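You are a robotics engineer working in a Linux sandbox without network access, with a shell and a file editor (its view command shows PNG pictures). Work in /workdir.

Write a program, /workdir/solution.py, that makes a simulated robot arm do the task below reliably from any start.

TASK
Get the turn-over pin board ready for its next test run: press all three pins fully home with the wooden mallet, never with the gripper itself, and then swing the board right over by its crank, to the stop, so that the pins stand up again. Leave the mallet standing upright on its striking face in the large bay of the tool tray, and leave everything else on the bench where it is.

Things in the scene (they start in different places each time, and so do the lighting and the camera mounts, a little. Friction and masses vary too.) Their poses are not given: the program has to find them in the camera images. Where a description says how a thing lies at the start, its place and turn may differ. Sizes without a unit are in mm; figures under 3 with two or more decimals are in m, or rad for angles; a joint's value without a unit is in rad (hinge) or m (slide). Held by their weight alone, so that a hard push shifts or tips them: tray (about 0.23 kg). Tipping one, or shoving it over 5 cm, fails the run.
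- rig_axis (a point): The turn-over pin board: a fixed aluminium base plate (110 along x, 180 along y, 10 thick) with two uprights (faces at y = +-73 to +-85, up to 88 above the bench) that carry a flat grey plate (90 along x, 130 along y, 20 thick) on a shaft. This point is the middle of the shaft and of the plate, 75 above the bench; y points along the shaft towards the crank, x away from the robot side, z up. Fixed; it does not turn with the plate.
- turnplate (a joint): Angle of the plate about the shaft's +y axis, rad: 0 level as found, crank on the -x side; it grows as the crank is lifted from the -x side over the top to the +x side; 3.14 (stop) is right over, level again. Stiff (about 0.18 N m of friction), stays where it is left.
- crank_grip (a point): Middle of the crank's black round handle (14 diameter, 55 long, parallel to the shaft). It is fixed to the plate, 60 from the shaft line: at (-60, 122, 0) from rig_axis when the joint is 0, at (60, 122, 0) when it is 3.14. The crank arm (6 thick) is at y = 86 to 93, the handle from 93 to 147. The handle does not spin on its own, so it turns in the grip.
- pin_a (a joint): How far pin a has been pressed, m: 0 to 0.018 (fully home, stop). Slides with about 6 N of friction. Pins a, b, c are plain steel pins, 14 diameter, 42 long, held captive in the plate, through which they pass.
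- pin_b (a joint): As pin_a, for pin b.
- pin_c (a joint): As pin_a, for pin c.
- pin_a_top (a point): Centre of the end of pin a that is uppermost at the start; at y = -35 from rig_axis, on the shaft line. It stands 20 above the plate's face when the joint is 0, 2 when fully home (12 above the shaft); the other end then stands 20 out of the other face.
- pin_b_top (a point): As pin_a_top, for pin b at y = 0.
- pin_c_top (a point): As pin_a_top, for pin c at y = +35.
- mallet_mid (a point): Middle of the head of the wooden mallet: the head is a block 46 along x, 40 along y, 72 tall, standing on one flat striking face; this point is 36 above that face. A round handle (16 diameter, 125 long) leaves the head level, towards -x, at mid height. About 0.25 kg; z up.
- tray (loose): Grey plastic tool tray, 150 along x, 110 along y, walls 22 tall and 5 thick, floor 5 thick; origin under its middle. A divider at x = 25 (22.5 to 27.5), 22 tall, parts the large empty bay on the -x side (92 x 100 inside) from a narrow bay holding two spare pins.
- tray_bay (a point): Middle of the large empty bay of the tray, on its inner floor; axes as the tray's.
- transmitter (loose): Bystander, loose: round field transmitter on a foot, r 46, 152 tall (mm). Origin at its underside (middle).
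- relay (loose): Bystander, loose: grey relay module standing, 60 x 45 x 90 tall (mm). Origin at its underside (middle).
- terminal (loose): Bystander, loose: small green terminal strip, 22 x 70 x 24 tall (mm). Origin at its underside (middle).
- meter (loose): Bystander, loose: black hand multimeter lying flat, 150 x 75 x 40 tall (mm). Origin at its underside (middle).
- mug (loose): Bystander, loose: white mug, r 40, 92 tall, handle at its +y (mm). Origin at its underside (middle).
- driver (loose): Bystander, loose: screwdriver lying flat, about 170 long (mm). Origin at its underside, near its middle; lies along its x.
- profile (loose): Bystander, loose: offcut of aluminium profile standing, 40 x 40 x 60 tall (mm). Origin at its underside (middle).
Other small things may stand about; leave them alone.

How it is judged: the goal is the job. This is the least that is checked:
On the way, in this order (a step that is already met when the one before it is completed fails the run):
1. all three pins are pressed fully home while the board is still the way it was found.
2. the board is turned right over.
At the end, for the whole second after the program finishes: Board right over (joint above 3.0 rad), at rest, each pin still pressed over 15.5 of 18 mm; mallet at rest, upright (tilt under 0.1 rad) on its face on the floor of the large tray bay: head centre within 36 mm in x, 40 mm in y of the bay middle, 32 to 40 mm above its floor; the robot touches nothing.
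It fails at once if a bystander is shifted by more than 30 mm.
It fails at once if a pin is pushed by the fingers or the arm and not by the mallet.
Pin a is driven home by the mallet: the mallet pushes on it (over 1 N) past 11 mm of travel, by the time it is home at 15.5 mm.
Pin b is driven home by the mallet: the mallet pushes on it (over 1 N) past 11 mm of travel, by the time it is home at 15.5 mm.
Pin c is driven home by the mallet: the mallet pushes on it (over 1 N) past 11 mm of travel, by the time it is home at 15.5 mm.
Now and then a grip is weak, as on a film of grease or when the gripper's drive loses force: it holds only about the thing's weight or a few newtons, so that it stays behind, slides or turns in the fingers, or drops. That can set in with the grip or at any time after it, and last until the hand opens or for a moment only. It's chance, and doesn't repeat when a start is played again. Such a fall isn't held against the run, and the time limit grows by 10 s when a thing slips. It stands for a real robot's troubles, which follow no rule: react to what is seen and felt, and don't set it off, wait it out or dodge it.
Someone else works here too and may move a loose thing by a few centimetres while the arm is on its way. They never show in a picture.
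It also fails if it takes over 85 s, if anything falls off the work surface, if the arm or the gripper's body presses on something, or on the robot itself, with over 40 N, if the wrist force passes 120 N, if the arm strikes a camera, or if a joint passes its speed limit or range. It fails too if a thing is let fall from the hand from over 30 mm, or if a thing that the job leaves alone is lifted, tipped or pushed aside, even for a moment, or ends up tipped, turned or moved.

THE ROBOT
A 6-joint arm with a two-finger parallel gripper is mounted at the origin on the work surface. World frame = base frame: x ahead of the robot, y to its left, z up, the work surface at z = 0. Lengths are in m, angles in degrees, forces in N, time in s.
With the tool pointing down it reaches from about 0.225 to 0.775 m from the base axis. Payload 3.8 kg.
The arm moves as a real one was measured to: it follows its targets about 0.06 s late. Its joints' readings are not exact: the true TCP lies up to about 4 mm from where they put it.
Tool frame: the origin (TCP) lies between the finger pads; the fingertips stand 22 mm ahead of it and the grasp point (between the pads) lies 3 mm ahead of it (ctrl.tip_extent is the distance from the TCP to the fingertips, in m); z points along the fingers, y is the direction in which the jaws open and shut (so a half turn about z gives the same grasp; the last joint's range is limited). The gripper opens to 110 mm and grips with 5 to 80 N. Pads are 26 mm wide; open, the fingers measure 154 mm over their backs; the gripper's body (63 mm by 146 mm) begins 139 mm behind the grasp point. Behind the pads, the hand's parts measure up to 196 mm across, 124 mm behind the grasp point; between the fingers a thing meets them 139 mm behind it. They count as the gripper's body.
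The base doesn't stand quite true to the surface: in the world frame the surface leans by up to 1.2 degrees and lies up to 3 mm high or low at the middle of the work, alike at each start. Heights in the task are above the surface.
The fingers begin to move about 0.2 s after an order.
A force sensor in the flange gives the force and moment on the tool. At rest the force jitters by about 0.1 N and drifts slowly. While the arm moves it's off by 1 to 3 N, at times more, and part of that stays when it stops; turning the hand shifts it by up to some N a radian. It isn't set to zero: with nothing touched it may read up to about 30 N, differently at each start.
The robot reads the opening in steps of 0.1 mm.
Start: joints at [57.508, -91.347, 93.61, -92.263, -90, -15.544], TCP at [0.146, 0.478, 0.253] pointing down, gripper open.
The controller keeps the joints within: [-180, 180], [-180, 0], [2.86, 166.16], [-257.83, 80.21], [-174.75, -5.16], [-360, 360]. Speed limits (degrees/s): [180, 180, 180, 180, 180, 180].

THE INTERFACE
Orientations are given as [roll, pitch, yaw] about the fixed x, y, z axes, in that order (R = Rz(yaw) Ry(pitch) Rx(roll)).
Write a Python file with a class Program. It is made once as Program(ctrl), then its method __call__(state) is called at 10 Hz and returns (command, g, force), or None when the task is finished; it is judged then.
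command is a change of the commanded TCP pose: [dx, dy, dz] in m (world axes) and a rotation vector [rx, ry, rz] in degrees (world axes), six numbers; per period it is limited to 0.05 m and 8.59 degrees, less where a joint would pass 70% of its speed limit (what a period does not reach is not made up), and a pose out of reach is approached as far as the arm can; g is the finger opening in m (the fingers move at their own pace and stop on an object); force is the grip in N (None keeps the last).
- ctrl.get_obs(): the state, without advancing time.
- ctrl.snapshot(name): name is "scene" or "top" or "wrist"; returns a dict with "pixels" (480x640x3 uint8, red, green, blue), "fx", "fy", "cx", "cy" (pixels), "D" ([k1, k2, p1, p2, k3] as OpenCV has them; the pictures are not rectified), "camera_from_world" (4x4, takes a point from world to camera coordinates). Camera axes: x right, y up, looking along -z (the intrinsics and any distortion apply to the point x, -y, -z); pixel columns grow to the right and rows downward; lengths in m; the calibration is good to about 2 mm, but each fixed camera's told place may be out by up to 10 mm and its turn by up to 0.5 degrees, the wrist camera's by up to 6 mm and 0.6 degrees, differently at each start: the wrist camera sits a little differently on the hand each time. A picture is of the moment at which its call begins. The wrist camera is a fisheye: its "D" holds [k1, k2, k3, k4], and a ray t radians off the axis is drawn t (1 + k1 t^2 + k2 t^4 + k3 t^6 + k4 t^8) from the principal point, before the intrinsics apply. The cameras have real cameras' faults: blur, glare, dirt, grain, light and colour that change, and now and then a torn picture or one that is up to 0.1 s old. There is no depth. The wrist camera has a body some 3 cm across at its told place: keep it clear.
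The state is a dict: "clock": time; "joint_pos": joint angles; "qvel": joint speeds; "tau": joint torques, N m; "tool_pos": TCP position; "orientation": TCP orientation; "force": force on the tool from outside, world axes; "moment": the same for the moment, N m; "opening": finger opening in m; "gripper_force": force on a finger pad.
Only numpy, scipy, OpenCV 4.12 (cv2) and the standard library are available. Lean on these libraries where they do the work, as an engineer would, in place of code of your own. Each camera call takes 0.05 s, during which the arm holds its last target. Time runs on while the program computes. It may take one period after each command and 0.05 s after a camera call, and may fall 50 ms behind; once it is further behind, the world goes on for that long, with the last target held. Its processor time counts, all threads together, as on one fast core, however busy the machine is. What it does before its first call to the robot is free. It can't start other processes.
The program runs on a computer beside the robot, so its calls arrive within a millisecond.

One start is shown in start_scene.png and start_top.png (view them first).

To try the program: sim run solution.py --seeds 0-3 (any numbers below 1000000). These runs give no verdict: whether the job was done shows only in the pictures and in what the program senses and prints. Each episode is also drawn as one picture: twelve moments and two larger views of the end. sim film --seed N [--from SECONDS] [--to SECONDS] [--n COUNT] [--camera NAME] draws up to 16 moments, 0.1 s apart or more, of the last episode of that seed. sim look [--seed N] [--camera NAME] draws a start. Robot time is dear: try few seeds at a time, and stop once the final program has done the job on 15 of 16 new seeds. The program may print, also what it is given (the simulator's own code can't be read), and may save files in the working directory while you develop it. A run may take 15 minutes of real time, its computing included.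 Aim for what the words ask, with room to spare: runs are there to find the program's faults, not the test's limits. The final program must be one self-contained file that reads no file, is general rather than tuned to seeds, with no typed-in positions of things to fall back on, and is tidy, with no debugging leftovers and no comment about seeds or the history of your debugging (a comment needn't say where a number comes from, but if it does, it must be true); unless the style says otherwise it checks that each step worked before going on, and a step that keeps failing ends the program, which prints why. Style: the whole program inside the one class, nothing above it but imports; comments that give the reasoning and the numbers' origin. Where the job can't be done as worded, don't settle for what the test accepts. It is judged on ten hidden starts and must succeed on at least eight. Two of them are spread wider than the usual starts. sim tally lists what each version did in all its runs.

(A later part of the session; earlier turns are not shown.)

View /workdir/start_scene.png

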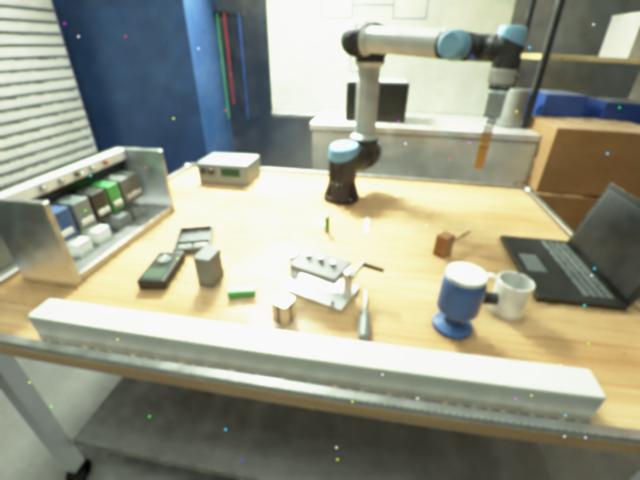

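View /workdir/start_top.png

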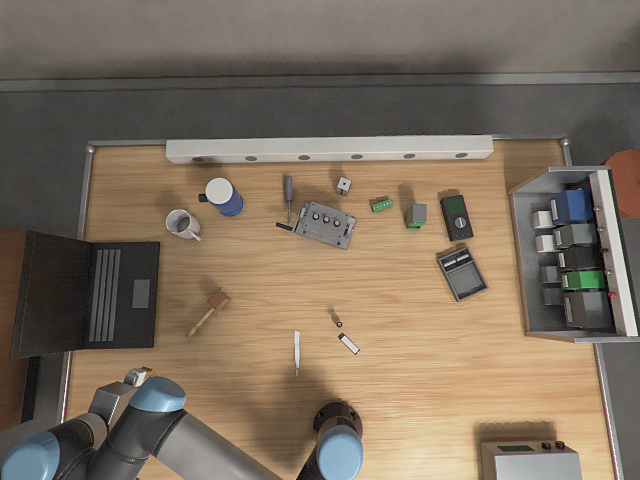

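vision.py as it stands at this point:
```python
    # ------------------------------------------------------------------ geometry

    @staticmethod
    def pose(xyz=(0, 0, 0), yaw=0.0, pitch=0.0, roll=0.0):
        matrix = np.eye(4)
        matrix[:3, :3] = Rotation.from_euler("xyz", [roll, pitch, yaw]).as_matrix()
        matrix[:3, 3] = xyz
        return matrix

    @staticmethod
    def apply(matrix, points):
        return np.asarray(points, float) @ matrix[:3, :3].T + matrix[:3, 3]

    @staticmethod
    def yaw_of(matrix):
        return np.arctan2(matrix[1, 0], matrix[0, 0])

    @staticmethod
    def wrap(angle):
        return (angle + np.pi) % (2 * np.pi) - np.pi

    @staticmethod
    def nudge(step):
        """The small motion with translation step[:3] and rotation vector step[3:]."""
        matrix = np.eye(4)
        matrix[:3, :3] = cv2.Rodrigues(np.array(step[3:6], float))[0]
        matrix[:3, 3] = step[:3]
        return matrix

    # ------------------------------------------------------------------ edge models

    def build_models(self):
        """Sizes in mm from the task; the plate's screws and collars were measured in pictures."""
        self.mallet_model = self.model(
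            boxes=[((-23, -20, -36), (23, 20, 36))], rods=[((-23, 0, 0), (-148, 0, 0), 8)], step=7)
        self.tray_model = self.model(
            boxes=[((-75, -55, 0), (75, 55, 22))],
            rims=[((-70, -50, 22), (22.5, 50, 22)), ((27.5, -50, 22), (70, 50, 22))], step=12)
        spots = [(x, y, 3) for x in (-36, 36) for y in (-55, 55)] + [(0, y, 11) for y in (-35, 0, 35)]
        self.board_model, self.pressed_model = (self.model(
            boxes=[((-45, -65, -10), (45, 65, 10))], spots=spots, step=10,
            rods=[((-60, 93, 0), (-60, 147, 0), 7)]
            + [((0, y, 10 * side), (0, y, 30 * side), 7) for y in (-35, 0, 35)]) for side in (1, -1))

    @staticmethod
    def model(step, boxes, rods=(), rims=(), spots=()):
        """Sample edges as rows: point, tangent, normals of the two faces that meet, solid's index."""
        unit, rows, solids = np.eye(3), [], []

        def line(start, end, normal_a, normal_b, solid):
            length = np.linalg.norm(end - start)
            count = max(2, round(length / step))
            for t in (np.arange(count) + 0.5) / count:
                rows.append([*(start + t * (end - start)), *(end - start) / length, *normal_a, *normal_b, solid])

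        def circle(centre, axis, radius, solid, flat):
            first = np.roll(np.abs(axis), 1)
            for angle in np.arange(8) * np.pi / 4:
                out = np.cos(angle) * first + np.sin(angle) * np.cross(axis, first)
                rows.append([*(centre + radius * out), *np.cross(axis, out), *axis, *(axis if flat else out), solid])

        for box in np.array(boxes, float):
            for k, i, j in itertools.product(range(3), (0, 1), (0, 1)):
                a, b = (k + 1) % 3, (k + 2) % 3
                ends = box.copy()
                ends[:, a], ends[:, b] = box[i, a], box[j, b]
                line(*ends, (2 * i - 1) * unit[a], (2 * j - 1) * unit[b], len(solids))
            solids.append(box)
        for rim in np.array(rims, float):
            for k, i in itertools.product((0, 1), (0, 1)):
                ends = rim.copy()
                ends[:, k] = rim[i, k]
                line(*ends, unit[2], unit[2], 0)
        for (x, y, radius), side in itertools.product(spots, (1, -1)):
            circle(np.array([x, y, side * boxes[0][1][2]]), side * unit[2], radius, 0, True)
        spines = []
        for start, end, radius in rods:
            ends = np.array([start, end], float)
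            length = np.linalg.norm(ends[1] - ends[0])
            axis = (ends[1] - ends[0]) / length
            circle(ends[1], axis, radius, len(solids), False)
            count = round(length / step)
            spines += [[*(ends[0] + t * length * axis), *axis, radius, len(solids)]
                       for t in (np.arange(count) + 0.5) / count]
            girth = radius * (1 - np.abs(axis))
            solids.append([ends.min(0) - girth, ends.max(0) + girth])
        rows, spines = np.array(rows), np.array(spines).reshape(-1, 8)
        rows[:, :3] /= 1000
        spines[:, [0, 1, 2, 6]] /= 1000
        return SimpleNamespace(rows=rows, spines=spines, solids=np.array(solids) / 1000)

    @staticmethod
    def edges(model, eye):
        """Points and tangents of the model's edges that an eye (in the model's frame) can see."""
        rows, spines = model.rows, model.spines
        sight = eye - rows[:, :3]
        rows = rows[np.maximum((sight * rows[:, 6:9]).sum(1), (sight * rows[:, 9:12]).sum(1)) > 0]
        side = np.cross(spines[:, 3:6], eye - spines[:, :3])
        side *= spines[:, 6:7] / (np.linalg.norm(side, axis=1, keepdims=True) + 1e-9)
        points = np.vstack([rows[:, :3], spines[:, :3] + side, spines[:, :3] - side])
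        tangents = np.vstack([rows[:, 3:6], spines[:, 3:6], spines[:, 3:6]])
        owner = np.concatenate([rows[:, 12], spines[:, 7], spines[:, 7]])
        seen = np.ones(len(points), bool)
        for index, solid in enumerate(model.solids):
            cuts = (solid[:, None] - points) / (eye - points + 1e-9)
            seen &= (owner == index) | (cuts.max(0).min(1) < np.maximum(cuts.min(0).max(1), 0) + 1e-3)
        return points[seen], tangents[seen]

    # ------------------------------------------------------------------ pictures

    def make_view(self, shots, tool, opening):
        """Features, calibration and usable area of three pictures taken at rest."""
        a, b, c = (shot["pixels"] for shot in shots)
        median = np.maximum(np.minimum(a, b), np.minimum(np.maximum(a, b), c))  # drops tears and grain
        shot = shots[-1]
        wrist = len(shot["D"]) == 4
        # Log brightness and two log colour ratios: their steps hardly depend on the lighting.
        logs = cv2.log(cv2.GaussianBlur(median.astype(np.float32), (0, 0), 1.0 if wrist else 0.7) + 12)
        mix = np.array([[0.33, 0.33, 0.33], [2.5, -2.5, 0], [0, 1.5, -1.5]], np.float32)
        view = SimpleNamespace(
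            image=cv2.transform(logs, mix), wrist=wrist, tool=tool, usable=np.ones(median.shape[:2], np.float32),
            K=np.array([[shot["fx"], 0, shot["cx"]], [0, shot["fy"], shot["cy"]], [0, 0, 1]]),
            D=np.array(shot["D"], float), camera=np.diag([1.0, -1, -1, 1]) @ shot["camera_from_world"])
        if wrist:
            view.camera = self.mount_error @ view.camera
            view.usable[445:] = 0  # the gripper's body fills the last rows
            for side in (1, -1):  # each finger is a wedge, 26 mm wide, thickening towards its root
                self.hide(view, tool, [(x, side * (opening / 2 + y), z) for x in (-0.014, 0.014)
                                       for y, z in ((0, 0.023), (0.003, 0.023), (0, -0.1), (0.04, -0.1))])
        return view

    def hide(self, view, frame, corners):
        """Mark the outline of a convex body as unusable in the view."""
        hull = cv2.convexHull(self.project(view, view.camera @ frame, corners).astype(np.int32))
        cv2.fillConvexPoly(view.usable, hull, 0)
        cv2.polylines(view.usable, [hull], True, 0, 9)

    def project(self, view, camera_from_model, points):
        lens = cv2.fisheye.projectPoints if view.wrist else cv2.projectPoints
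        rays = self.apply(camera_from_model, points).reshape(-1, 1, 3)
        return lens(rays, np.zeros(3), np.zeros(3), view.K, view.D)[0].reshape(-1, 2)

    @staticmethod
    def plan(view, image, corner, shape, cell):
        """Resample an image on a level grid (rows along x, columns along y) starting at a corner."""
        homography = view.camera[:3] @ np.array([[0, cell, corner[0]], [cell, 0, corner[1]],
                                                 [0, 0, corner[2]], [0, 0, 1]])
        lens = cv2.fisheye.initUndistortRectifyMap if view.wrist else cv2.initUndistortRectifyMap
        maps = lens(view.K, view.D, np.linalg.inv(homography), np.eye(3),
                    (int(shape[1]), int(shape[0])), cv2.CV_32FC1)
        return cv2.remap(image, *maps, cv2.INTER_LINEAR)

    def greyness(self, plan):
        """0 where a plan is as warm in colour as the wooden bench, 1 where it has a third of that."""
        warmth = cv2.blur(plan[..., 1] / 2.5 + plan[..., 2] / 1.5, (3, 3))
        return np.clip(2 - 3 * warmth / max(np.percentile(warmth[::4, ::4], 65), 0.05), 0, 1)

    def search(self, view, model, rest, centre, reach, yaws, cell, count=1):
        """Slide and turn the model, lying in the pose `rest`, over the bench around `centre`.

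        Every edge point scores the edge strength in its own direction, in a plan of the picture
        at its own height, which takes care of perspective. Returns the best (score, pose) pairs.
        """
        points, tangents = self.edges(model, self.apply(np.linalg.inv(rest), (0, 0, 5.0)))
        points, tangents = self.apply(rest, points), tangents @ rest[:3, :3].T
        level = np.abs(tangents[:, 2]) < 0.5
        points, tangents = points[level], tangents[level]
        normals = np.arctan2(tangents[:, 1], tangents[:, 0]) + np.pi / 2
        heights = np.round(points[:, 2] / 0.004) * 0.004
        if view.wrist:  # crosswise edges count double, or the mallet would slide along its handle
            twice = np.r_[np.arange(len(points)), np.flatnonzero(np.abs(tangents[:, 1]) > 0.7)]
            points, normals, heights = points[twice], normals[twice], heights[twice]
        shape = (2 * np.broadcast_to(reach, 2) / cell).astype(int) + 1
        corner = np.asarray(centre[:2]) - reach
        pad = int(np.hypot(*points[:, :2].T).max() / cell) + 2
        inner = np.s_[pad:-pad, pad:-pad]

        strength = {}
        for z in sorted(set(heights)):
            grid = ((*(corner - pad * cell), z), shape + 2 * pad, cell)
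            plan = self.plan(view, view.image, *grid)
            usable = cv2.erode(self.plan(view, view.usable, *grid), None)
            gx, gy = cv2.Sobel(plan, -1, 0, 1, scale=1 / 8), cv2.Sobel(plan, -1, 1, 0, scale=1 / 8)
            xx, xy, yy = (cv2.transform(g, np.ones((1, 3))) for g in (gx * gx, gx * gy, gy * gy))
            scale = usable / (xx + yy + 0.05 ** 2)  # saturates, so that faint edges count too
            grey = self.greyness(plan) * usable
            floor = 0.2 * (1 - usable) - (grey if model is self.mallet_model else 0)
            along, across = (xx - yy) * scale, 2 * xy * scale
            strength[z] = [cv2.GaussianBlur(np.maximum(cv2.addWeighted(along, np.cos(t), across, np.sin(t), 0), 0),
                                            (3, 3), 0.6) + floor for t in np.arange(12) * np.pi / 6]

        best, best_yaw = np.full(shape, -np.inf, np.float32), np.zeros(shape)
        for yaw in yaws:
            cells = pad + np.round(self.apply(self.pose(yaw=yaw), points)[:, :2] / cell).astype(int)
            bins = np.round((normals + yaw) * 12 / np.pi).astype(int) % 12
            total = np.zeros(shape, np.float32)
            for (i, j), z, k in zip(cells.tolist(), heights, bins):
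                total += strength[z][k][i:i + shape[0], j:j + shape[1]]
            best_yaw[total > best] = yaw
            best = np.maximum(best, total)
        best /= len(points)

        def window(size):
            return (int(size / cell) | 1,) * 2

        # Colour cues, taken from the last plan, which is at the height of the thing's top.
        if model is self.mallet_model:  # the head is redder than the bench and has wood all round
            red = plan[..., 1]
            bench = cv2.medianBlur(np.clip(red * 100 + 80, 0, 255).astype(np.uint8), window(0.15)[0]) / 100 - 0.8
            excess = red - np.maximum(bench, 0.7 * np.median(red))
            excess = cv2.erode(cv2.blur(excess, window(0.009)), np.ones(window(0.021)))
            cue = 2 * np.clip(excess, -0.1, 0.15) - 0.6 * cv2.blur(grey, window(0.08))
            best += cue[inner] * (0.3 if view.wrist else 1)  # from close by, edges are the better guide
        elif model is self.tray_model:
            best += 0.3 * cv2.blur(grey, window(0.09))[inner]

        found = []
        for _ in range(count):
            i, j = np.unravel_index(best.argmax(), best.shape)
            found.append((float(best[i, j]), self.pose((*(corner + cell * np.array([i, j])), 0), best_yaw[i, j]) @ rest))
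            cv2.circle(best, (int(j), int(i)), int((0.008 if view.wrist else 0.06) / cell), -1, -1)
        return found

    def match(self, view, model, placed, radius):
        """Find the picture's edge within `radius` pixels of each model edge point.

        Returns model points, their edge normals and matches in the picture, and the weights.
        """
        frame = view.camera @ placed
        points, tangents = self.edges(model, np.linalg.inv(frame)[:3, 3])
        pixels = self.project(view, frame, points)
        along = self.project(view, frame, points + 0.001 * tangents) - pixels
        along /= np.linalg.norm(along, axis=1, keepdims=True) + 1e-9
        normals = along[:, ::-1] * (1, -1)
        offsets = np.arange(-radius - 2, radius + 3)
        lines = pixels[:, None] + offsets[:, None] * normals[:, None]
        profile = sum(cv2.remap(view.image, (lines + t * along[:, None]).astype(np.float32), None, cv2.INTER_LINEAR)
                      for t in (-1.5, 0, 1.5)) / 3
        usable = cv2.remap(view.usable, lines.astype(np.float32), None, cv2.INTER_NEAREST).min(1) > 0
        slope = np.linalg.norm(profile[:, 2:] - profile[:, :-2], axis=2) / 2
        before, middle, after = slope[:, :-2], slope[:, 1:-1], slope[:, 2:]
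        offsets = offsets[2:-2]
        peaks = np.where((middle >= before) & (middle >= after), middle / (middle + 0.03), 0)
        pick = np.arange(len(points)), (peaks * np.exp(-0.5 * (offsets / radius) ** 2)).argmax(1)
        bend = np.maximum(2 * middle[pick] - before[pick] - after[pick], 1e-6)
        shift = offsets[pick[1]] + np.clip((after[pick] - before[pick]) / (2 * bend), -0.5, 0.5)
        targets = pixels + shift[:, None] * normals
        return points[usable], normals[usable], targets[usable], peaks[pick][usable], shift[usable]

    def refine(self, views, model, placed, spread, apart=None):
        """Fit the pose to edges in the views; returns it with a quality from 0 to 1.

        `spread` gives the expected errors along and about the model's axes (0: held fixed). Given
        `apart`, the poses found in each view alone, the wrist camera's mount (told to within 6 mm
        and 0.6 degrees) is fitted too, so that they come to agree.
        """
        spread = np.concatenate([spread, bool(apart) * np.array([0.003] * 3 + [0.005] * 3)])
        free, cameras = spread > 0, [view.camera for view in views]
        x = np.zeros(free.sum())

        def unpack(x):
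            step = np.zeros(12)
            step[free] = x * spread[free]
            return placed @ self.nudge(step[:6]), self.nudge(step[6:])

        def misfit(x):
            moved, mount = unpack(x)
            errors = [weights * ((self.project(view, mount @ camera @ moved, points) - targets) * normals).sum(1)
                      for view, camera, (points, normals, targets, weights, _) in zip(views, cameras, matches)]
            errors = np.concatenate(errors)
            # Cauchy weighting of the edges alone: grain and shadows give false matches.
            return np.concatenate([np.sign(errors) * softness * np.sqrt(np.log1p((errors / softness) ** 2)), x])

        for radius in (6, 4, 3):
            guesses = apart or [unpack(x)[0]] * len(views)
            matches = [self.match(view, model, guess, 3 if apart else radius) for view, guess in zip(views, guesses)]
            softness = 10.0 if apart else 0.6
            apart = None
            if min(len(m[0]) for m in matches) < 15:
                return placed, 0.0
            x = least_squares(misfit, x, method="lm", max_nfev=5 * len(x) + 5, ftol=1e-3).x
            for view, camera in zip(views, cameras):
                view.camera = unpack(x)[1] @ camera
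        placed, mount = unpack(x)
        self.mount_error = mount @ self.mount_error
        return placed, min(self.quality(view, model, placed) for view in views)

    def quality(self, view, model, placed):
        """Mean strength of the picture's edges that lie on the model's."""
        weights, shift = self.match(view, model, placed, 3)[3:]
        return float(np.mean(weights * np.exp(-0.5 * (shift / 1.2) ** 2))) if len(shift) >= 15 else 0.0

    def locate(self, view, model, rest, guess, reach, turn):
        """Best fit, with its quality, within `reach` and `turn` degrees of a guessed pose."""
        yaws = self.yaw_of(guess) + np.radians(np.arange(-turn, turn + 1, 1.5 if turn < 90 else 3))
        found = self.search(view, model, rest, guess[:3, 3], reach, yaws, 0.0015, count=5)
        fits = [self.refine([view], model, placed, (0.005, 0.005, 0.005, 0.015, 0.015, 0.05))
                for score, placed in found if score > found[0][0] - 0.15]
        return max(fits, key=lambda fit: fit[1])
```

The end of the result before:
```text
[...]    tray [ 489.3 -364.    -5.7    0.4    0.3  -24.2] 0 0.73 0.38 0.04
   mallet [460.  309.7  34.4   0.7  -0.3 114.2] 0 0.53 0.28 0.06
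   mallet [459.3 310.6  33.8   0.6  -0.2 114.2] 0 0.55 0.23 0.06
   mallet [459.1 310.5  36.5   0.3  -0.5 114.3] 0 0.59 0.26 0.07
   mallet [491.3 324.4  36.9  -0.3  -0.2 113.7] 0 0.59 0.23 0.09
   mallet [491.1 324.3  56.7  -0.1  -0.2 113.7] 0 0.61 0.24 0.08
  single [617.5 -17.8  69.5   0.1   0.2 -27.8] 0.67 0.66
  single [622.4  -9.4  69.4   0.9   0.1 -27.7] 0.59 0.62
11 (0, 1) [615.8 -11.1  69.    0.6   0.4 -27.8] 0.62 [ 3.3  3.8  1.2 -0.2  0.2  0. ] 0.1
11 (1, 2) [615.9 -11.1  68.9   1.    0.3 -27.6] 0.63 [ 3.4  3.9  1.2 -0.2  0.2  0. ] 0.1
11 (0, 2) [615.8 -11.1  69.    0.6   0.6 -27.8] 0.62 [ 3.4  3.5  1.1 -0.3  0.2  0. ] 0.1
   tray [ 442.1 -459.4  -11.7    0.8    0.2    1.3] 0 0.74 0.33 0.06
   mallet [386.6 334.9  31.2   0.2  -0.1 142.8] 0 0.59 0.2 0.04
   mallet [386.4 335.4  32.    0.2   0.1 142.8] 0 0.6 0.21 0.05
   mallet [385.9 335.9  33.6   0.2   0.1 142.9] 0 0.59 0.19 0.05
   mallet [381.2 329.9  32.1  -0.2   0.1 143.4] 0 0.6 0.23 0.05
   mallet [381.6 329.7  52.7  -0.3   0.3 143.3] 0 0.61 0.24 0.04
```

```bash
cd /workdir; python3 -c "
import cv2
a=cv2.imread('m.png'); cv2.imwrite('m2.png',cv2.resize(a[30:330,1080:1320],None,fx=3.5,fy=3.5,interpolation=cv2.INTER_CUBIC))"
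```

View /workdir/m2.png

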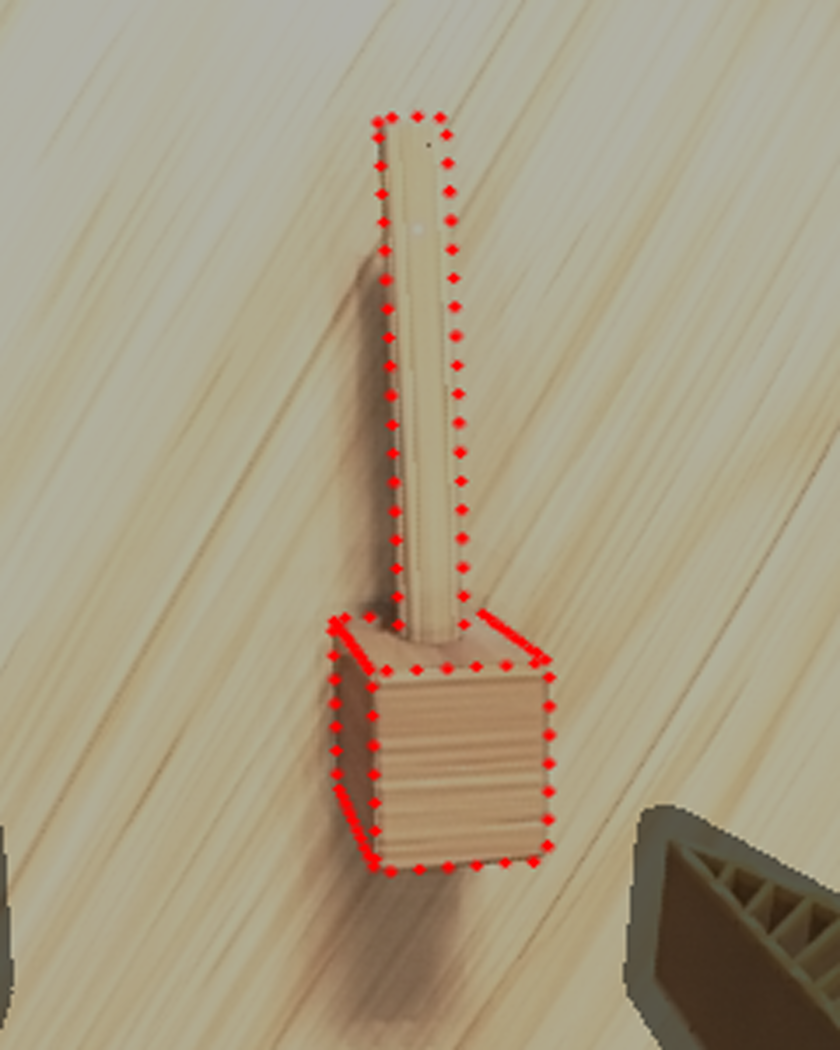

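```bash
cd /workdir; python3 - <<'E'
s=open('vision.py').read()
s=s.replace("def locate(self, view, model, rest, guess, reach, turn):","def locate(self, view, model, rest, guess, reach, turn, rise=0.005):")
s=s.replace("(0.005, 0.005, 0.005, 0.015, 0.015, 0.05))\n","(0.005, 0.005, rise, 0.015, 0.015, 0.05))\n")
open('vision.py','w').write(s)
E
cat > top.py <<'E'
    DT = 0.1             # control period
    OPEN = 0.075         # opening around the 40 mm head: 17 mm spare on either side
    TRAVEL = 0.20        # TCP height that takes the fingertips over the tallest bystander (152 mm)
    CARRY = 0.20         # height of the head's middle that takes the striking face over it
    GOOD_FIT = 0.38      # true fits scored 0.5 to 0.75 in trials, misplaced ones about 0.2 to 0.35
    PIN_HOME = 20.0      # over three times a pin's friction: only its stop gives this much

    class Failed(Exception):
        """A step keeps failing; the program ends."""

    class Slipped(Exception):
        """The mallet has moved in the fingers."""

    class Dropped(Exception):
        """The mallet has left the fingers."""

    def __init__(self, ctrl):
        cv2.setNumThreads(1)
        self.ctrl = ctrl
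        self.build_models()
        self.down = self.pose(roll=np.pi)  # the tool pointing down, at yaw 0
        self.mount_error = np.eye(4)       # correction to the wrist camera's told pose
        self.opening, self.grip_force = 0.11, 40.0
        self.state = self.target = None    # latest state, commanded tool pose
        self.rig = self.tray = self.mallet = self.clutter = None
        self.mallet_guesses = []
        self.held = None                   # the mallet's pose in the tool frame while it is held
        self.held_seen = None              # the same as the wrist camera saw it on gripping
        self.pins_left = [0.035, 0.0, -0.035]
        self.job = self.run()

    def __call__(self, state):
        self.state = state
        try:
            return next(self.job, None)
        except self.Failed as reason:
            print(f"Stopped at {state['clock']:.1f} s: {reason}")
            return None

    def log(self, text):
        print(f"{self.state['clock']:5.1f} s  {text}")

E
cat > task.py <<'E'
    # ------------------------------------------------------------------ motion

    def tool(self):
        return self.pose(self.state["tool_pos"], *np.radians(self.state["orientation"])[::-1])

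    def send(self, goal):
        """Command one period's motion to the goal."""
        turn = Rotation.from_matrix(goal[:3, :3] @ self.target[:3, :3].T).as_rotvec(degrees=True)
        command = [*(goal[:3, 3] - self.target[:3, 3]), *turn]
        self.target = goal
        yield command, self.opening, self.grip_force
        if self.held is not None and self.state["opening"] < 0.03:
            raise self.Dropped

    def wait(self, periods):
        for _ in range(periods):
            yield from self.send(self.target)

    def move(self, goal, speed=0.4, settle=True, stop=None):
        """Move smoothly to a tool pose. Returns False if `stop()` came true on the way."""
        start = self.target
        a, b = start[:3, 3], goal[:3, 3]
        # Sweeping round the base keeps to the ring in which the work lies.
        polar = [np.array([np.hypot(*p[:2]), np.arctan2(p[1], p[0]), p[2]]) for p in (a, b)]
        sweep = polar[1][1] - polar[0][1]
        yaw, turn = self.yaw_of(start), self.wrap(self.yaw_of(goal) - self.yaw_of(start))
        last_joint = np.radians(self.state["joint_pos"][5]) + sweep - turn
        if abs(last_joint) > np.radians(330):
            turn += 2 * np.pi * np.sign(last_joint)
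        lean = Rotation.from_matrix(start[:3, :3].T @ (self.pose(yaw=-turn) @ goal)[:3, :3]).as_rotvec()
        # Rates stay under the controller's caps (86 deg/s for the tool, 126 for a joint).
        length = np.linalg.norm((polar[1] - polar[0]) * (1, max(polar[0][0], polar[1][0]), 1))
        cruise = max(length / speed, np.hypot(turn, np.linalg.norm(lean)) / 1.4,
                     abs(sweep - turn) / 1.9, abs(sweep) / 1.2)
        ramp = np.ones(int(np.clip(np.ceil(speed / 0.1), 1, 4)))
        shares = np.convolve(np.ones(max(1, int(np.ceil(cruise / self.DT)))), ramp)
        for t in np.cumsum(shares) / shares.sum():
            radius, bearing, z = polar[0] + t * (polar[1] - polar[0])
            step = self.pose(yaw=t * turn) @ start @ self.nudge([0, 0, 0, *(t * lean)])
            step[:3, 3] = radius * np.cos(bearing), radius * np.sin(bearing), z
            yield from self.send(step)
            if stop and stop():
                return False
        if settle:
            yield from self.wait(2)
            # What the controller clipped is not made up, so carry on from where the arm really is.
            miss = np.linalg.inv(goal) @ self.tool()
            if np.linalg.norm(miss[:3, 3]) > 0.002 or np.trace(miss[:3, :3]) < 2.9997:
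                yield from self.wait(2)
                self.target = self.tool()
                yield from self.move(goal, min(speed, 0.15), settle=False, stop=stop)
                yield from self.wait(2)
        return True

    def shifted(self, dz):
        return self.pose((0, 0, dz)) @ self.target

    def rise_to(self, z, speed=0.25):
        if z > self.target[2, 3] + 0.001:
            yield from self.move(self.shifted(z - self.target[2, 3]), speed, settle=False)

    def travel(self, goal, height):
        """Go up to a safe height, across, and down to the goal."""
        yield from self.rise_to(height)
        over = self.pose((0, 0, max(height - goal[2, 3], 0))) @ goal
        yield from self.move(over, settle=goal[2, 3] >= height)
        if goal[2, 3] < height:
            yield from self.move(goal, 0.2)

    def pushed(self, limit):
        """A test for an upward push of `limit` newtons more than is felt now."""
        zero = self.state["force"][2]
        return lambda: self.state["force"][2] - zero > limit

    def set_fingers(self, opening, force=None):
        """Order the fingers and wait until they have stopped."""
        self.opening, self.grip_force = opening, force or self.grip_force
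        yield from self.wait(3)
        for _ in range(12):
            before = self.state["opening"]
            yield from self.wait(1)
            if abs(self.state["opening"] - before) < 0.001:
                break

    def look(self, camera="wrist"):
        return self.make_view([self.ctrl.snapshot(camera) for _ in range(3)], self.tool(), self.state["opening"])

    def upright(self, place, height, yaw):
        """A level pose `height` above the bench, whose plane is taken from the rig's."""
        normal, foot = self.rig[:3, 2], self.apply(self.rig, (0, 0, -0.075))
        z = foot[2] - normal[:2] @ (np.asarray(place[:2]) - foot[:2]) / normal[2]
        return self.pose((*place[:2], z + height), yaw)

    def resting(self, near, height):
        """The `rest` pose for a search: level and unturned, at its height over the bench there."""
        return self.pose((0, 0, self.upright(near[:3, 3], height, 0)[2, 3]))

    # ------------------------------------------------------------------ finding things

    def survey(self):
        """Find the three things roughly, and what else stands about, in the top camera."""
        view = self.look("top")
        facing = np.radians(np.arange(-78, 79, 3))  # rig and tray have their x away from the robot
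        self.rig = self.scan(view, self.board_model, self.pose((0, 0, 0.075)), facing)[0][1]
        self.tray = self.scan(view, self.tray_model, np.eye(4), facing)[0][1]
        self.mallet_guesses = [placed for _, placed in self.scan(
            view, self.mallet_model, self.pose((0, 0, 0.036)), np.radians(np.arange(0, 360, 3)))]
        # Distance to the nearest thing that is not wood, on a 5 mm grid from (0, -0.8).
        grey = self.greyness(self.plan(view, view.image, (0, -0.8, 0.03), (200, 320), 0.005))
        self.clutter = cv2.distanceTransform((grey < 0.6).astype(np.uint8), cv2.DIST_L2, 5) * 0.005

    def scan(self, view, model, rest, yaws):
        """Search all of the bench that the arm can work on."""
        return self.search(view, model, rest, (0.49, 0), np.array([0.29, 0.56]), yaws, 0.003, count=3)

    def room(self, placed, distances):
        """Least free distance around the points at these distances along a mallet's handle."""
        points = self.apply(placed, [(-d, 0, 0) for d in distances])
        cells = np.clip(((points[:, :2] + (0, 0.8)) / 0.005).astype(int), 0, (199, 319))
        return self.clutter[cells[:, 0], cells[:, 1]].min()

    def measure_rig(self):
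        """Look at the board twice, a quarter turn apart, which also calibrates the wrist camera."""
        first = self.yaw_of(self.rig) - np.pi / 2
        towards = np.sign(self.wrap(self.yaw_of(self.mallet_guesses[0]) - first)) or 1
        views, fits = [], []
        for quarter in range(4):
            yaw = first + towards * quarter * np.pi / 2
            yield from self.travel(self.pose((*self.rig[:2, 3], self.TRAVEL), yaw) @ self.down, self.TRAVEL)
            view = self.look()
            placed, quality = self.locate(view, self.board_model, self.pose((0, 0, 0.075)), self.rig, 0.035, 9)
            if quality > self.GOOD_FIT:
                views.append(view)
                fits.append(placed)
            if len(views) == 2:
                self.rig, quality = self.refine(
                    views, self.board_model, fits[0], (0.005, 0.005, 0.005, 0.015, 0.015, 0.05), apart=fits)
                self.log(f"board at {self.rig[:3, 3].round(4)}, fit {quality:.2f}")
                return
        raise self.Failed("the board is not recognised from close by")

    def see_mallet(self, guess, reach=0.06, turn=30):
        """The standing mallet's pose near a guess, or None."""
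        placed, quality = self.locate(self.look(), self.mallet_model, self.resting(guess, 0.036),
                                      guess, reach, turn, rise=0.001)
        self.log(f"mallet at {placed[:3, 3].round(4)}, fit {quality:.2f}")
        return placed if quality > self.GOOD_FIT else None

    def find_mallet(self):
        """Go over each likely place until the wrist camera sees the mallet there."""
        for guess in self.mallet_guesses:
            yield from self.travel(self.pose((*guess[:2, 3], self.TRAVEL), self.yaw_of(guess)) @ self.down, self.TRAVEL)
            self.mallet = self.see_mallet(guess) 
            if self.mallet is None:
                self.mallet = self.see_mallet(guess, turn=180)
            if self.mallet is not None:
                return
        raise self.Failed("the mallet is not found")

    def see_tray(self):
        view = self.look()
        if self.held is not None:
            for solid in self.mallet_model.solids:
                self.hide(view, view.tool @ self.held, list(itertools.product(*solid.T)))
        placed, quality = self.locate(view, self.tray_model, self.resting(self.tray, 0), self.tray, 0.055, 24)
        self.log(f"tray at {placed[:3, 3].round(4)}, fit {quality:.2f}")
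        if quality > self.GOOD_FIT:
            self.tray = placed
        return quality > self.GOOD_FIT

    # ------------------------------------------------------------------ the mallet

    def holding(self, placed):
        """The tool pose that puts the held mallet at the given pose."""
        return placed @ np.linalg.inv(self.held)

    def pick_up(self):
        """Grip the head from above, with the handle under the wrist camera."""
        # The pads sit 8 mm towards the handle, near the centre of mass, and reach 49 mm down the
        # head: a long way to slide, with the fingertips still 23 mm short of the striking face.
        grip = self.pose((-0.008, 0, 0.009)) @ self.down
        self.opening = self.OPEN
        for _ in range(4):
            level = self.pose(self.mallet[:3, 3], self.yaw_of(self.mallet))
            yield from self.move(self.pose((0, 0, 0.07)) @ level @ grip, 0.2)
            seen = self.see_mallet(self.mallet)  # it may have been moved while the arm came
            if seen is None:
                return False
            moved = np.linalg.norm((seen - self.mallet)[:2, 3])
            self.mallet = seen
            if moved > 0.008:
                continue
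            level = self.pose(self.mallet[:3, 3], self.yaw_of(self.mallet))
            if not (yield from self.move(level @ grip, 0.08, settle=False, stop=self.pushed(8))):
                yield from self.move(self.shifted(0.03), 0.1, settle=False)
                continue
            yield from self.set_fingers(0, 50)
            if 0.034 < self.state["opening"] < 0.044:
                self.held, self.held_seen = np.linalg.inv(grip), None
                self.check_hold()
                # Try the grip while a fall would still be harmless.
                yield from self.move(self.shifted(0.02), 0.1)
                self.check_hold()
                return True
            yield from self.set_fingers(self.OPEN)
        return False

    def check_hold(self):
        """Compare the mallet's place in the fingers with the one first seen; raise if it moved."""
        view = self.look()
        view.usable[:445] = 1  # the fingers hide none of the head's edges
        before = self.held if self.held_seen is None else self.held_seen
        spread = (0.003, 0.003, 0.003, 0.01, 0.05, 0.02)
        placed, quality = self.refine([view], self.mallet_model, view.tool @ before, spread)
        if quality < self.GOOD_FIT + 0.07:
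            # Flat pads let it slide and turn only in their own plane.
            tries = [view.tool @ before @ self.pose((x, 0, z), pitch=pitch) for x in (-0.005, 0, 0.005)
                     for z in np.arange(-0.042, 0.02, 0.004) for pitch in (-0.4, -0.3, -0.2, -0.1, 0, 0.1)]
            tries.sort(key=lambda t: -self.quality(view, self.mallet_model, t))
            placed, quality = max([(placed, quality)] + [self.refine([view], self.mallet_model, t, spread)
                                                         for t in tries[:6]], key=lambda fit: fit[1])
        seen = np.linalg.inv(view.tool) @ placed
        change = np.linalg.inv(before) @ seen
        self.log(f"hold: shift {(change[:3, 3] * 1000).round(1)}, pitch {change[0, 2]:.3f}, fit {quality:.2f}")
        if self.held_seen is None:
            self.held_seen = seen
        elif np.linalg.norm(change[:3, 3]) > 0.005 or abs(change[0, 2]) > 0.06:
            self.held, self.held_seen = self.held @ change, seen
            raise self.Slipped

    def press_pins(self):
        """Press each pin with the head until its stop is felt."""
        # The handle lies along the shaft, away from the crank, so the fingers stand to either side
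        # of the row of pins, and the head overhangs only towards pins that are already down.
        def over(y, height):
            point = self.apply(self.rig, (0, y + 0.005, height + 0.036))
            return self.holding(self.pose(point, self.yaw_of(self.rig) + np.pi / 2))

        clear, home = 0.038, 0.012  # heights over the shaft: 8 mm above a raised pin, and a pin home
        yield from self.travel(over(self.pins_left[0], clear), self.CARRY + 0.009)
        self.check_hold()
        while self.pins_left:
            y = self.pins_left[0]
            yield from self.move(over(y, clear), 0.15)
            at_stop = self.pushed(self.PIN_HOME)
            free = yield from self.move(over(y, home + 0.005), 0.03, settle=False, stop=at_stop)
            if free:
                free = yield from self.move(over(y, home - 0.007), 0.008, settle=False, stop=at_stop)
            short = self.state["tool_pos"][2] - over(y, home)[2, 3]
            yield from self.move(over(y, clear), 0.1)
            self.log(f"pin at {y * 1000:+.0f}: stop {'not ' * free}felt, {short * 1000:+.1f} mm from the expected height")
            self.check_hold()
            if free or short > 0.008:
                raise self.Slipped
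            self.pins_left.pop(0)

    def set_down(self, placed):
        """Lower the mallet to a pose until it is felt to stand, and let go. False if it meets something early."""
        yield from self.move(self.holding(self.pose((0, 0, 0.03)) @ placed), 0.15)
        touch = self.pushed(8)  # its weight and about 5 N more
        if (yield from self.move(self.holding(self.pose((0, 0, 0.006)) @ placed), 0.04, settle=False, stop=touch)):
            yield from self.move(self.holding(self.pose((0, 0, -0.007)) @ placed), 0.012, settle=False, stop=touch)
        short = (self.tool() @ self.held)[2, 3] - placed[2, 3]
        self.log(f"set down {short * 1000:+.1f} mm from the expected height")
        if short > 0.01:
            yield from self.move(self.shifted(0.02), 0.1)
            return False
        yield from self.let_go()
        return True

    def let_go(self):
        self.mallet, self.held = self.tool() @ self.held, None
        yield from self.set_fingers(0.06)

    def put_aside(self):
        """Stand a slipping mallet on the nearest free bench, so that it can be gripped afresh."""
        now = self.tool() @ self.held
        place = self.pose(self.mallet[:3, 3], self.yaw_of(self.mallet))  # where it stood is free
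        if np.linalg.norm((now - place)[:2, 3]) > 0.03:
            spots = [self.upright(now[:2, 3] + step, 0.036, self.yaw_of(now))
                     for step in itertools.product(np.arange(-0.24, 0.25, 0.02), repeat=2)]
            spots = [s for s in spots if 0.33 < np.hypot(*s[:2, 3]) < 0.65
                     and self.room(s, [0]) > 0.065 and self.room(s, np.arange(0, 0.16, 0.02)) > 0.04]
            place = min(spots + [place], key=lambda s: np.linalg.norm((s - now)[:2, 3]))
            yield from self.travel(self.holding(self.pose((0, 0, 0.04)) @ place), self.target[2, 3] + 0.02)
        for _ in range(3):
            if (yield from self.set_down(place)):
                return
            try:
                self.check_hold()
            except self.Slipped:
                pass
        raise self.Failed("the slipping mallet cannot be set down")

    def stow(self):
        """Stand the mallet in the large bay; True once it is seen standing there."""
        def bay(turn):
            return self.pose(self.apply(self.tray, (-0.024, 0, 0.041)), self.yaw_of(self.tray) + turn)

        # The handle goes over the near wall, towards the robot, unless something stands there.
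        turn = max(np.radians([0, 30, -30, 60, -60]),
                   key=lambda t: min(self.room(bay(t), (0.13, 0.15)), 0.04))
        height = self.CARRY + 0.009
        for lift in (0.16, 0.06, 0.06, 0.06):
            # Look from a little beyond the bay, where the mallet hides less of the tray.
            yield from self.travel(self.holding(bay(turn) @ self.pose((0.03, 0, lift))), height)
            height, before = 0, self.tray
            seen = self.see_tray()
            if lift > 0.1 or not seen or np.linalg.norm((self.tray - before)[:2, 3]) > 0.015:
                continue
            try:
                self.check_hold()
            except self.Slipped:
                self.log("the mallet has slipped; setting it down as it is held now")
            if (yield from self.set_down(bay(turn))):
                break
        else:
            raise self.Failed("the mallet cannot be lowered into the tray")
        yield from self.move(self.shifted(0.08), 0.15)
        seen = self.see_mallet(self.mallet, 0.03, 9)
        if seen is None:
            return False
        self.mallet = seen
        offset = self.apply(np.linalg.inv(bay(0)), seen[:3, 3])
        return np.abs(offset).max() < 0.018 and seen[2, 2] > np.cos(0.08)

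    def do_mallet_work(self):
        located = False
        for _ in range(6):
            try:
                if not located:
                    yield from self.find_mallet()
                located = False
                if (yield from self.pick_up()):
                    if self.pins_left:
                        yield from self.press_pins()
                    if (yield from self.stow()):
                        return
            except self.Slipped:
                self.log("the grip on the mallet is failing; taking a new one")
                try:
                    yield from self.put_aside()
                    located = True
                except self.Dropped:
                    yield from self.after_drop()
            except self.Dropped:
                yield from self.after_drop()
            self.mallet_guesses = [self.mallet]
        raise self.Failed("the mallet keeps slipping or missing the tray")

    def after_drop(self):
        self.log("the mallet has dropped")
        self.mallet, self.held = self.tool() @ self.held, None
        yield from self.set_fingers(0.11)

    # ------------------------------------------------------------------ the crank

    def board_angle(self, yaw):
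        """Look at the board from above and fit the plate's angle."""
        point = self.apply(self.rig, (0, 0.02, 0))
        yield from self.travel(self.pose((*point[:2], self.TRAVEL), yaw) @ self.down, self.TRAVEL)
        for _ in range(3):
            view = self.look()
            tries = [self.rig @ self.pose(pitch=angle) for angle in np.linspace(0, np.pi, 91)]
            tries.sort(key=lambda t: -self.quality(view, self.pressed_model, t))
            placed, quality = max((self.refine([view], self.pressed_model, t, (0.001, 0.002, 0.001, 0.003, 0.1, 0.005))
                                   for t in tries[:3] + [self.rig, self.rig @ self.pose(pitch=np.pi)]),
                                  key=lambda fit: fit[1])
            turned = np.linalg.inv(self.rig) @ placed
            angle = self.wrap(np.arctan2(turned[0, 2], turned[0, 0]) - np.pi / 2) + np.pi / 2
            self.log(f"board at {angle:.2f} rad, fit {quality:.2f}")
            if quality > self.GOOD_FIT:
                return angle
        raise self.Failed("the board's angle cannot be seen")

    def crank(self, angle, yaw):
        """Grip the handle from above and lead it along its arc; True if the stop is felt."""
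        across = self.rig[:3, 0]
        give = 0.0  # how far the hand has yielded along the jaws' line

        def at(angle, lift=0.0):
            point = self.apply(self.rig, (give - 0.06 * np.cos(angle), 0.122, 0.06 * np.sin(angle) + lift))
            return self.pose(point, yaw) @ self.down

        self.opening = 0.05
        yield from self.move(at(angle, max(0.045, 0.11 - 0.06 * np.sin(angle))), 0.25, settle=False)
        yield from self.move(at(angle, 0.04), 0.2)
        if not (yield from self.move(at(angle), 0.07, stop=self.pushed(10))):
            return False
        zero = self.state["force"].copy()

        def felt():
            return self.state["force"] - zero

        def yielded(weight):
            push = felt() @ across
            return weight * np.clip(0.00004 * (push - np.clip(push, -3, 3)), -0.0007, 0.0007)

        def lost():
            return not 0.009 < self.state["opening"] < 0.02 or np.linalg.norm(felt()) > 60

        # A light grip, as the handle has to turn between the pads.
        yield from self.set_fingers(0, 15)
        for _ in range(3):
            give += yielded(1)
            yield from self.send(at(angle))
        for now in np.linspace(angle, np.pi, int(abs(np.pi - angle) / 0.075) + 2)[1:]:
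            # Near the ends of the arc a push along the jaws' line is a misfit, not the load.
            give += yielded(np.cos(now) ** 4)
            yield from self.send(at(now))
            if lost():
                return False
        # The handle rolls a little on the pads, so go on down until the stop pushes back.
        for depth in np.arange(0.001, 0.013, 0.001):
            give += yielded(1)
            yield from self.send(at(np.pi, -depth))
            if felt()[2] > 14:
                return True
        return False

    def turn_board(self):
        # The jaws close across the shaft; of the two yaws that allow it, take the nearer.
        yaw = min((self.yaw_of(self.rig) + side * np.pi / 2 for side in (1, -1)),
                  key=lambda y: abs(self.wrap(y - self.yaw_of(self.target))))
        self.opening = 0.11  # out of the camera's way
        angle = yield from self.board_angle(yaw)
        for _ in range(4):
            at_stop = yield from self.crank(angle, yaw)
            yield from self.set_fingers(0.05)
            yield from self.rise_to(self.TRAVEL - 0.02)
            self.opening = 0.11
            angle = yield from self.board_angle(yaw)
            if angle > (3.05 if at_stop else 3.1):
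                return
        raise self.Failed("the board does not come right over")

    def run(self):
        self.target = self.tool()
        self.survey()
        yield from self.measure_rig()
        yield from self.do_mallet_work()
        yield from self.turn_board()
        self.log("done")
E
cat > dbg.py <<'E'


import pickle, os, time
_P = Program
class Program(_P):
    def __init__(s, ctrl):
        _P.__init__(s, ctrl); s.tr=[]; s.pics=[]; s.tag=None; s.shots=None
    def make_view(s, shots, tool, opening):
        if s.tag is None: s.tag='%06d'%(int(abs(shots[0]['camera_from_world']).sum()*1e6)%1000000); print('tag',s.tag)
        s.pics.append((s.state['clock'],shots[0],tool,opening,s.mount_error.copy(),None if s.held is None else s.held.copy()))
        return _P.make_view(s, shots, tool, opening)
    def __call__(s, st):
        r=_P.__call__(s, st)
        s.tr.append((st,s.target.copy(),s.opening))
        if r is None or (st['clock']>83 and len(s.tr)%30==0):
            pickle.dump((s.tr,s.pics,s.rig,s.tray),open(f'data/r{s.tag}.pk','wb'))
        return r
E
cat > build.sh <<'E'
cat head.py top.py vision.py task.py > solution.py; cat solution.py dbg.py > dev.py
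E
sh build.sh; time sim run dev.py --seeds 0-1
```

```text
seed 0: ran (41.82 s, 0.57 s of it while the program computed)
  peaks (forces smoothed over 0.04 s; joint_speed as a share of its limit): {'wrist_N': 29.45, 'joint_speed': 0.6}
  printed:
    tag 221060
      4.9 s  board at [ 0.4797 -0.1679  0.0714], fit 0.53
      6.3 s  mallet at [ 0.2945 -0.3236  0.0337], fit 0.49
      7.3 s  mallet at [ 0.2899 -0.318   0.0332], fit 0.47
      8.9 s  hold: shift [ 0.3  0.7 -0.7], pitch -0.022, fit 0.45
      9.5 s  hold: shift [-0.6 -0.  -0.1], pitch -0.024, fit 0.49
     12.3 s  hold: shift [-1.7  0.2 -1.8], pitch 0.016, fit 0.60
     14.6 s  pin at +35: stop felt, +2.7 mm from the expected height
     14.6 s  hold: shift [-2.   0.1 -2.1], pitch 0.024, fit 0.50
     17.3 s  pin at +0: stop felt, +2.1 mm from the expected height
     17.3 s  hold: shift [-1.9  0.3 -1.9], pitch 0.020, fit 0.56
     19.9 s  pin at -35: stop felt, +1.9 mm from the expected height
     19.9 s  hold: shift [-1.9  0.3 -2.6], pitch 0.025, fit 0.55
     22.5 s  tray at [0.4133 0.2659 0.0046], fit 0.72
     23.4 s  tray at [0.4134 0.2667 0.005 ], fit 0.68
     23.4 s  hold: shift [-1.2  0.1 -2. ], pitch 0.027, fit 0.52
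     25.3 s  set down +2.3 mm from the expected height
     26.7 s  mallet at [0.3941 0.278  0.0383], fit 0.63
     29.3 s  board at -0.01 rad, fit 0.55
     40.3 s  board at 3.12 rad, fit 0.59
     40.3 s  done
seed 1: ran (41.32 s, 0.47 s of it while the program computed)
  peaks (forces smoothed over 0.04 s; joint_speed as a share of its limit): {'wrist_N': 31.89, 'joint_speed': 0.59}
  printed:
    tag 302130
      4.9 s  board at [ 0.6288 -0.0172  0.0715], fit 0.58
      7.1 s  mallet at [ 0.3019 -0.3747  0.0357], fit 0.58
      8.0 s  mallet at [ 0.2999 -0.376   0.0349], fit 0.47
      9.6 s  hold: shift [ 1.7 -0.7 -3.3], pitch 0.001, fit 0.50
     10.2 s  hold: shift [ 0.7  0.2 -1.9], pitch 0.002, fit 0.49
     14.0 s  hold: shift [ 0.3  0.4 -2.5], pitch -0.010, fit 0.57
     15.8 s  pin at +35: stop felt, +7.1 mm from the expected height
     15.8 s  hold: shift [ 0.4  0.6 -2.7], pitch -0.012, fit 0.57
     18.0 s  pin at +0: stop felt, +6.3 mm from the expected height
     18.0 s  hold: shift [ 0.4  0.5 -2.9], pitch -0.016, fit 0.60
     20.1 s  pin at -35: stop felt, +5.8 mm from the expected height
     20.1 s  hold: shift [ 0.5  0.6 -2.8], pitch -0.017, fit 0.58
     22.5 s  tray at [0.5343 0.3382 0.0014], fit 0.70
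     23.4 s  tray at [0.5328 0.3384 0.0046], fit 0.71
     23.4 s  hold: shift [ 0.6  0.1 -1.3], pitch -0.025, fit 0.58
     25.0 s  set down +5.2 mm from the expected height
     26.4 s  mallet at [0.5143 0.3377 0.0338], fit 0.58
     28.8 s  board at 0.01 rad, fit 0.62
     39.8 s  board at 3.12 rad, fit 0.64
     39.8 s  done
seed 0 drawn, picture: /workdir/pics/film_26_0.png
seed 1 drawn, picture: /workdir/pics/film_26_1.png
2 run

real	0m46.652s
user	0m0.033s
sys	0m0.009s
```

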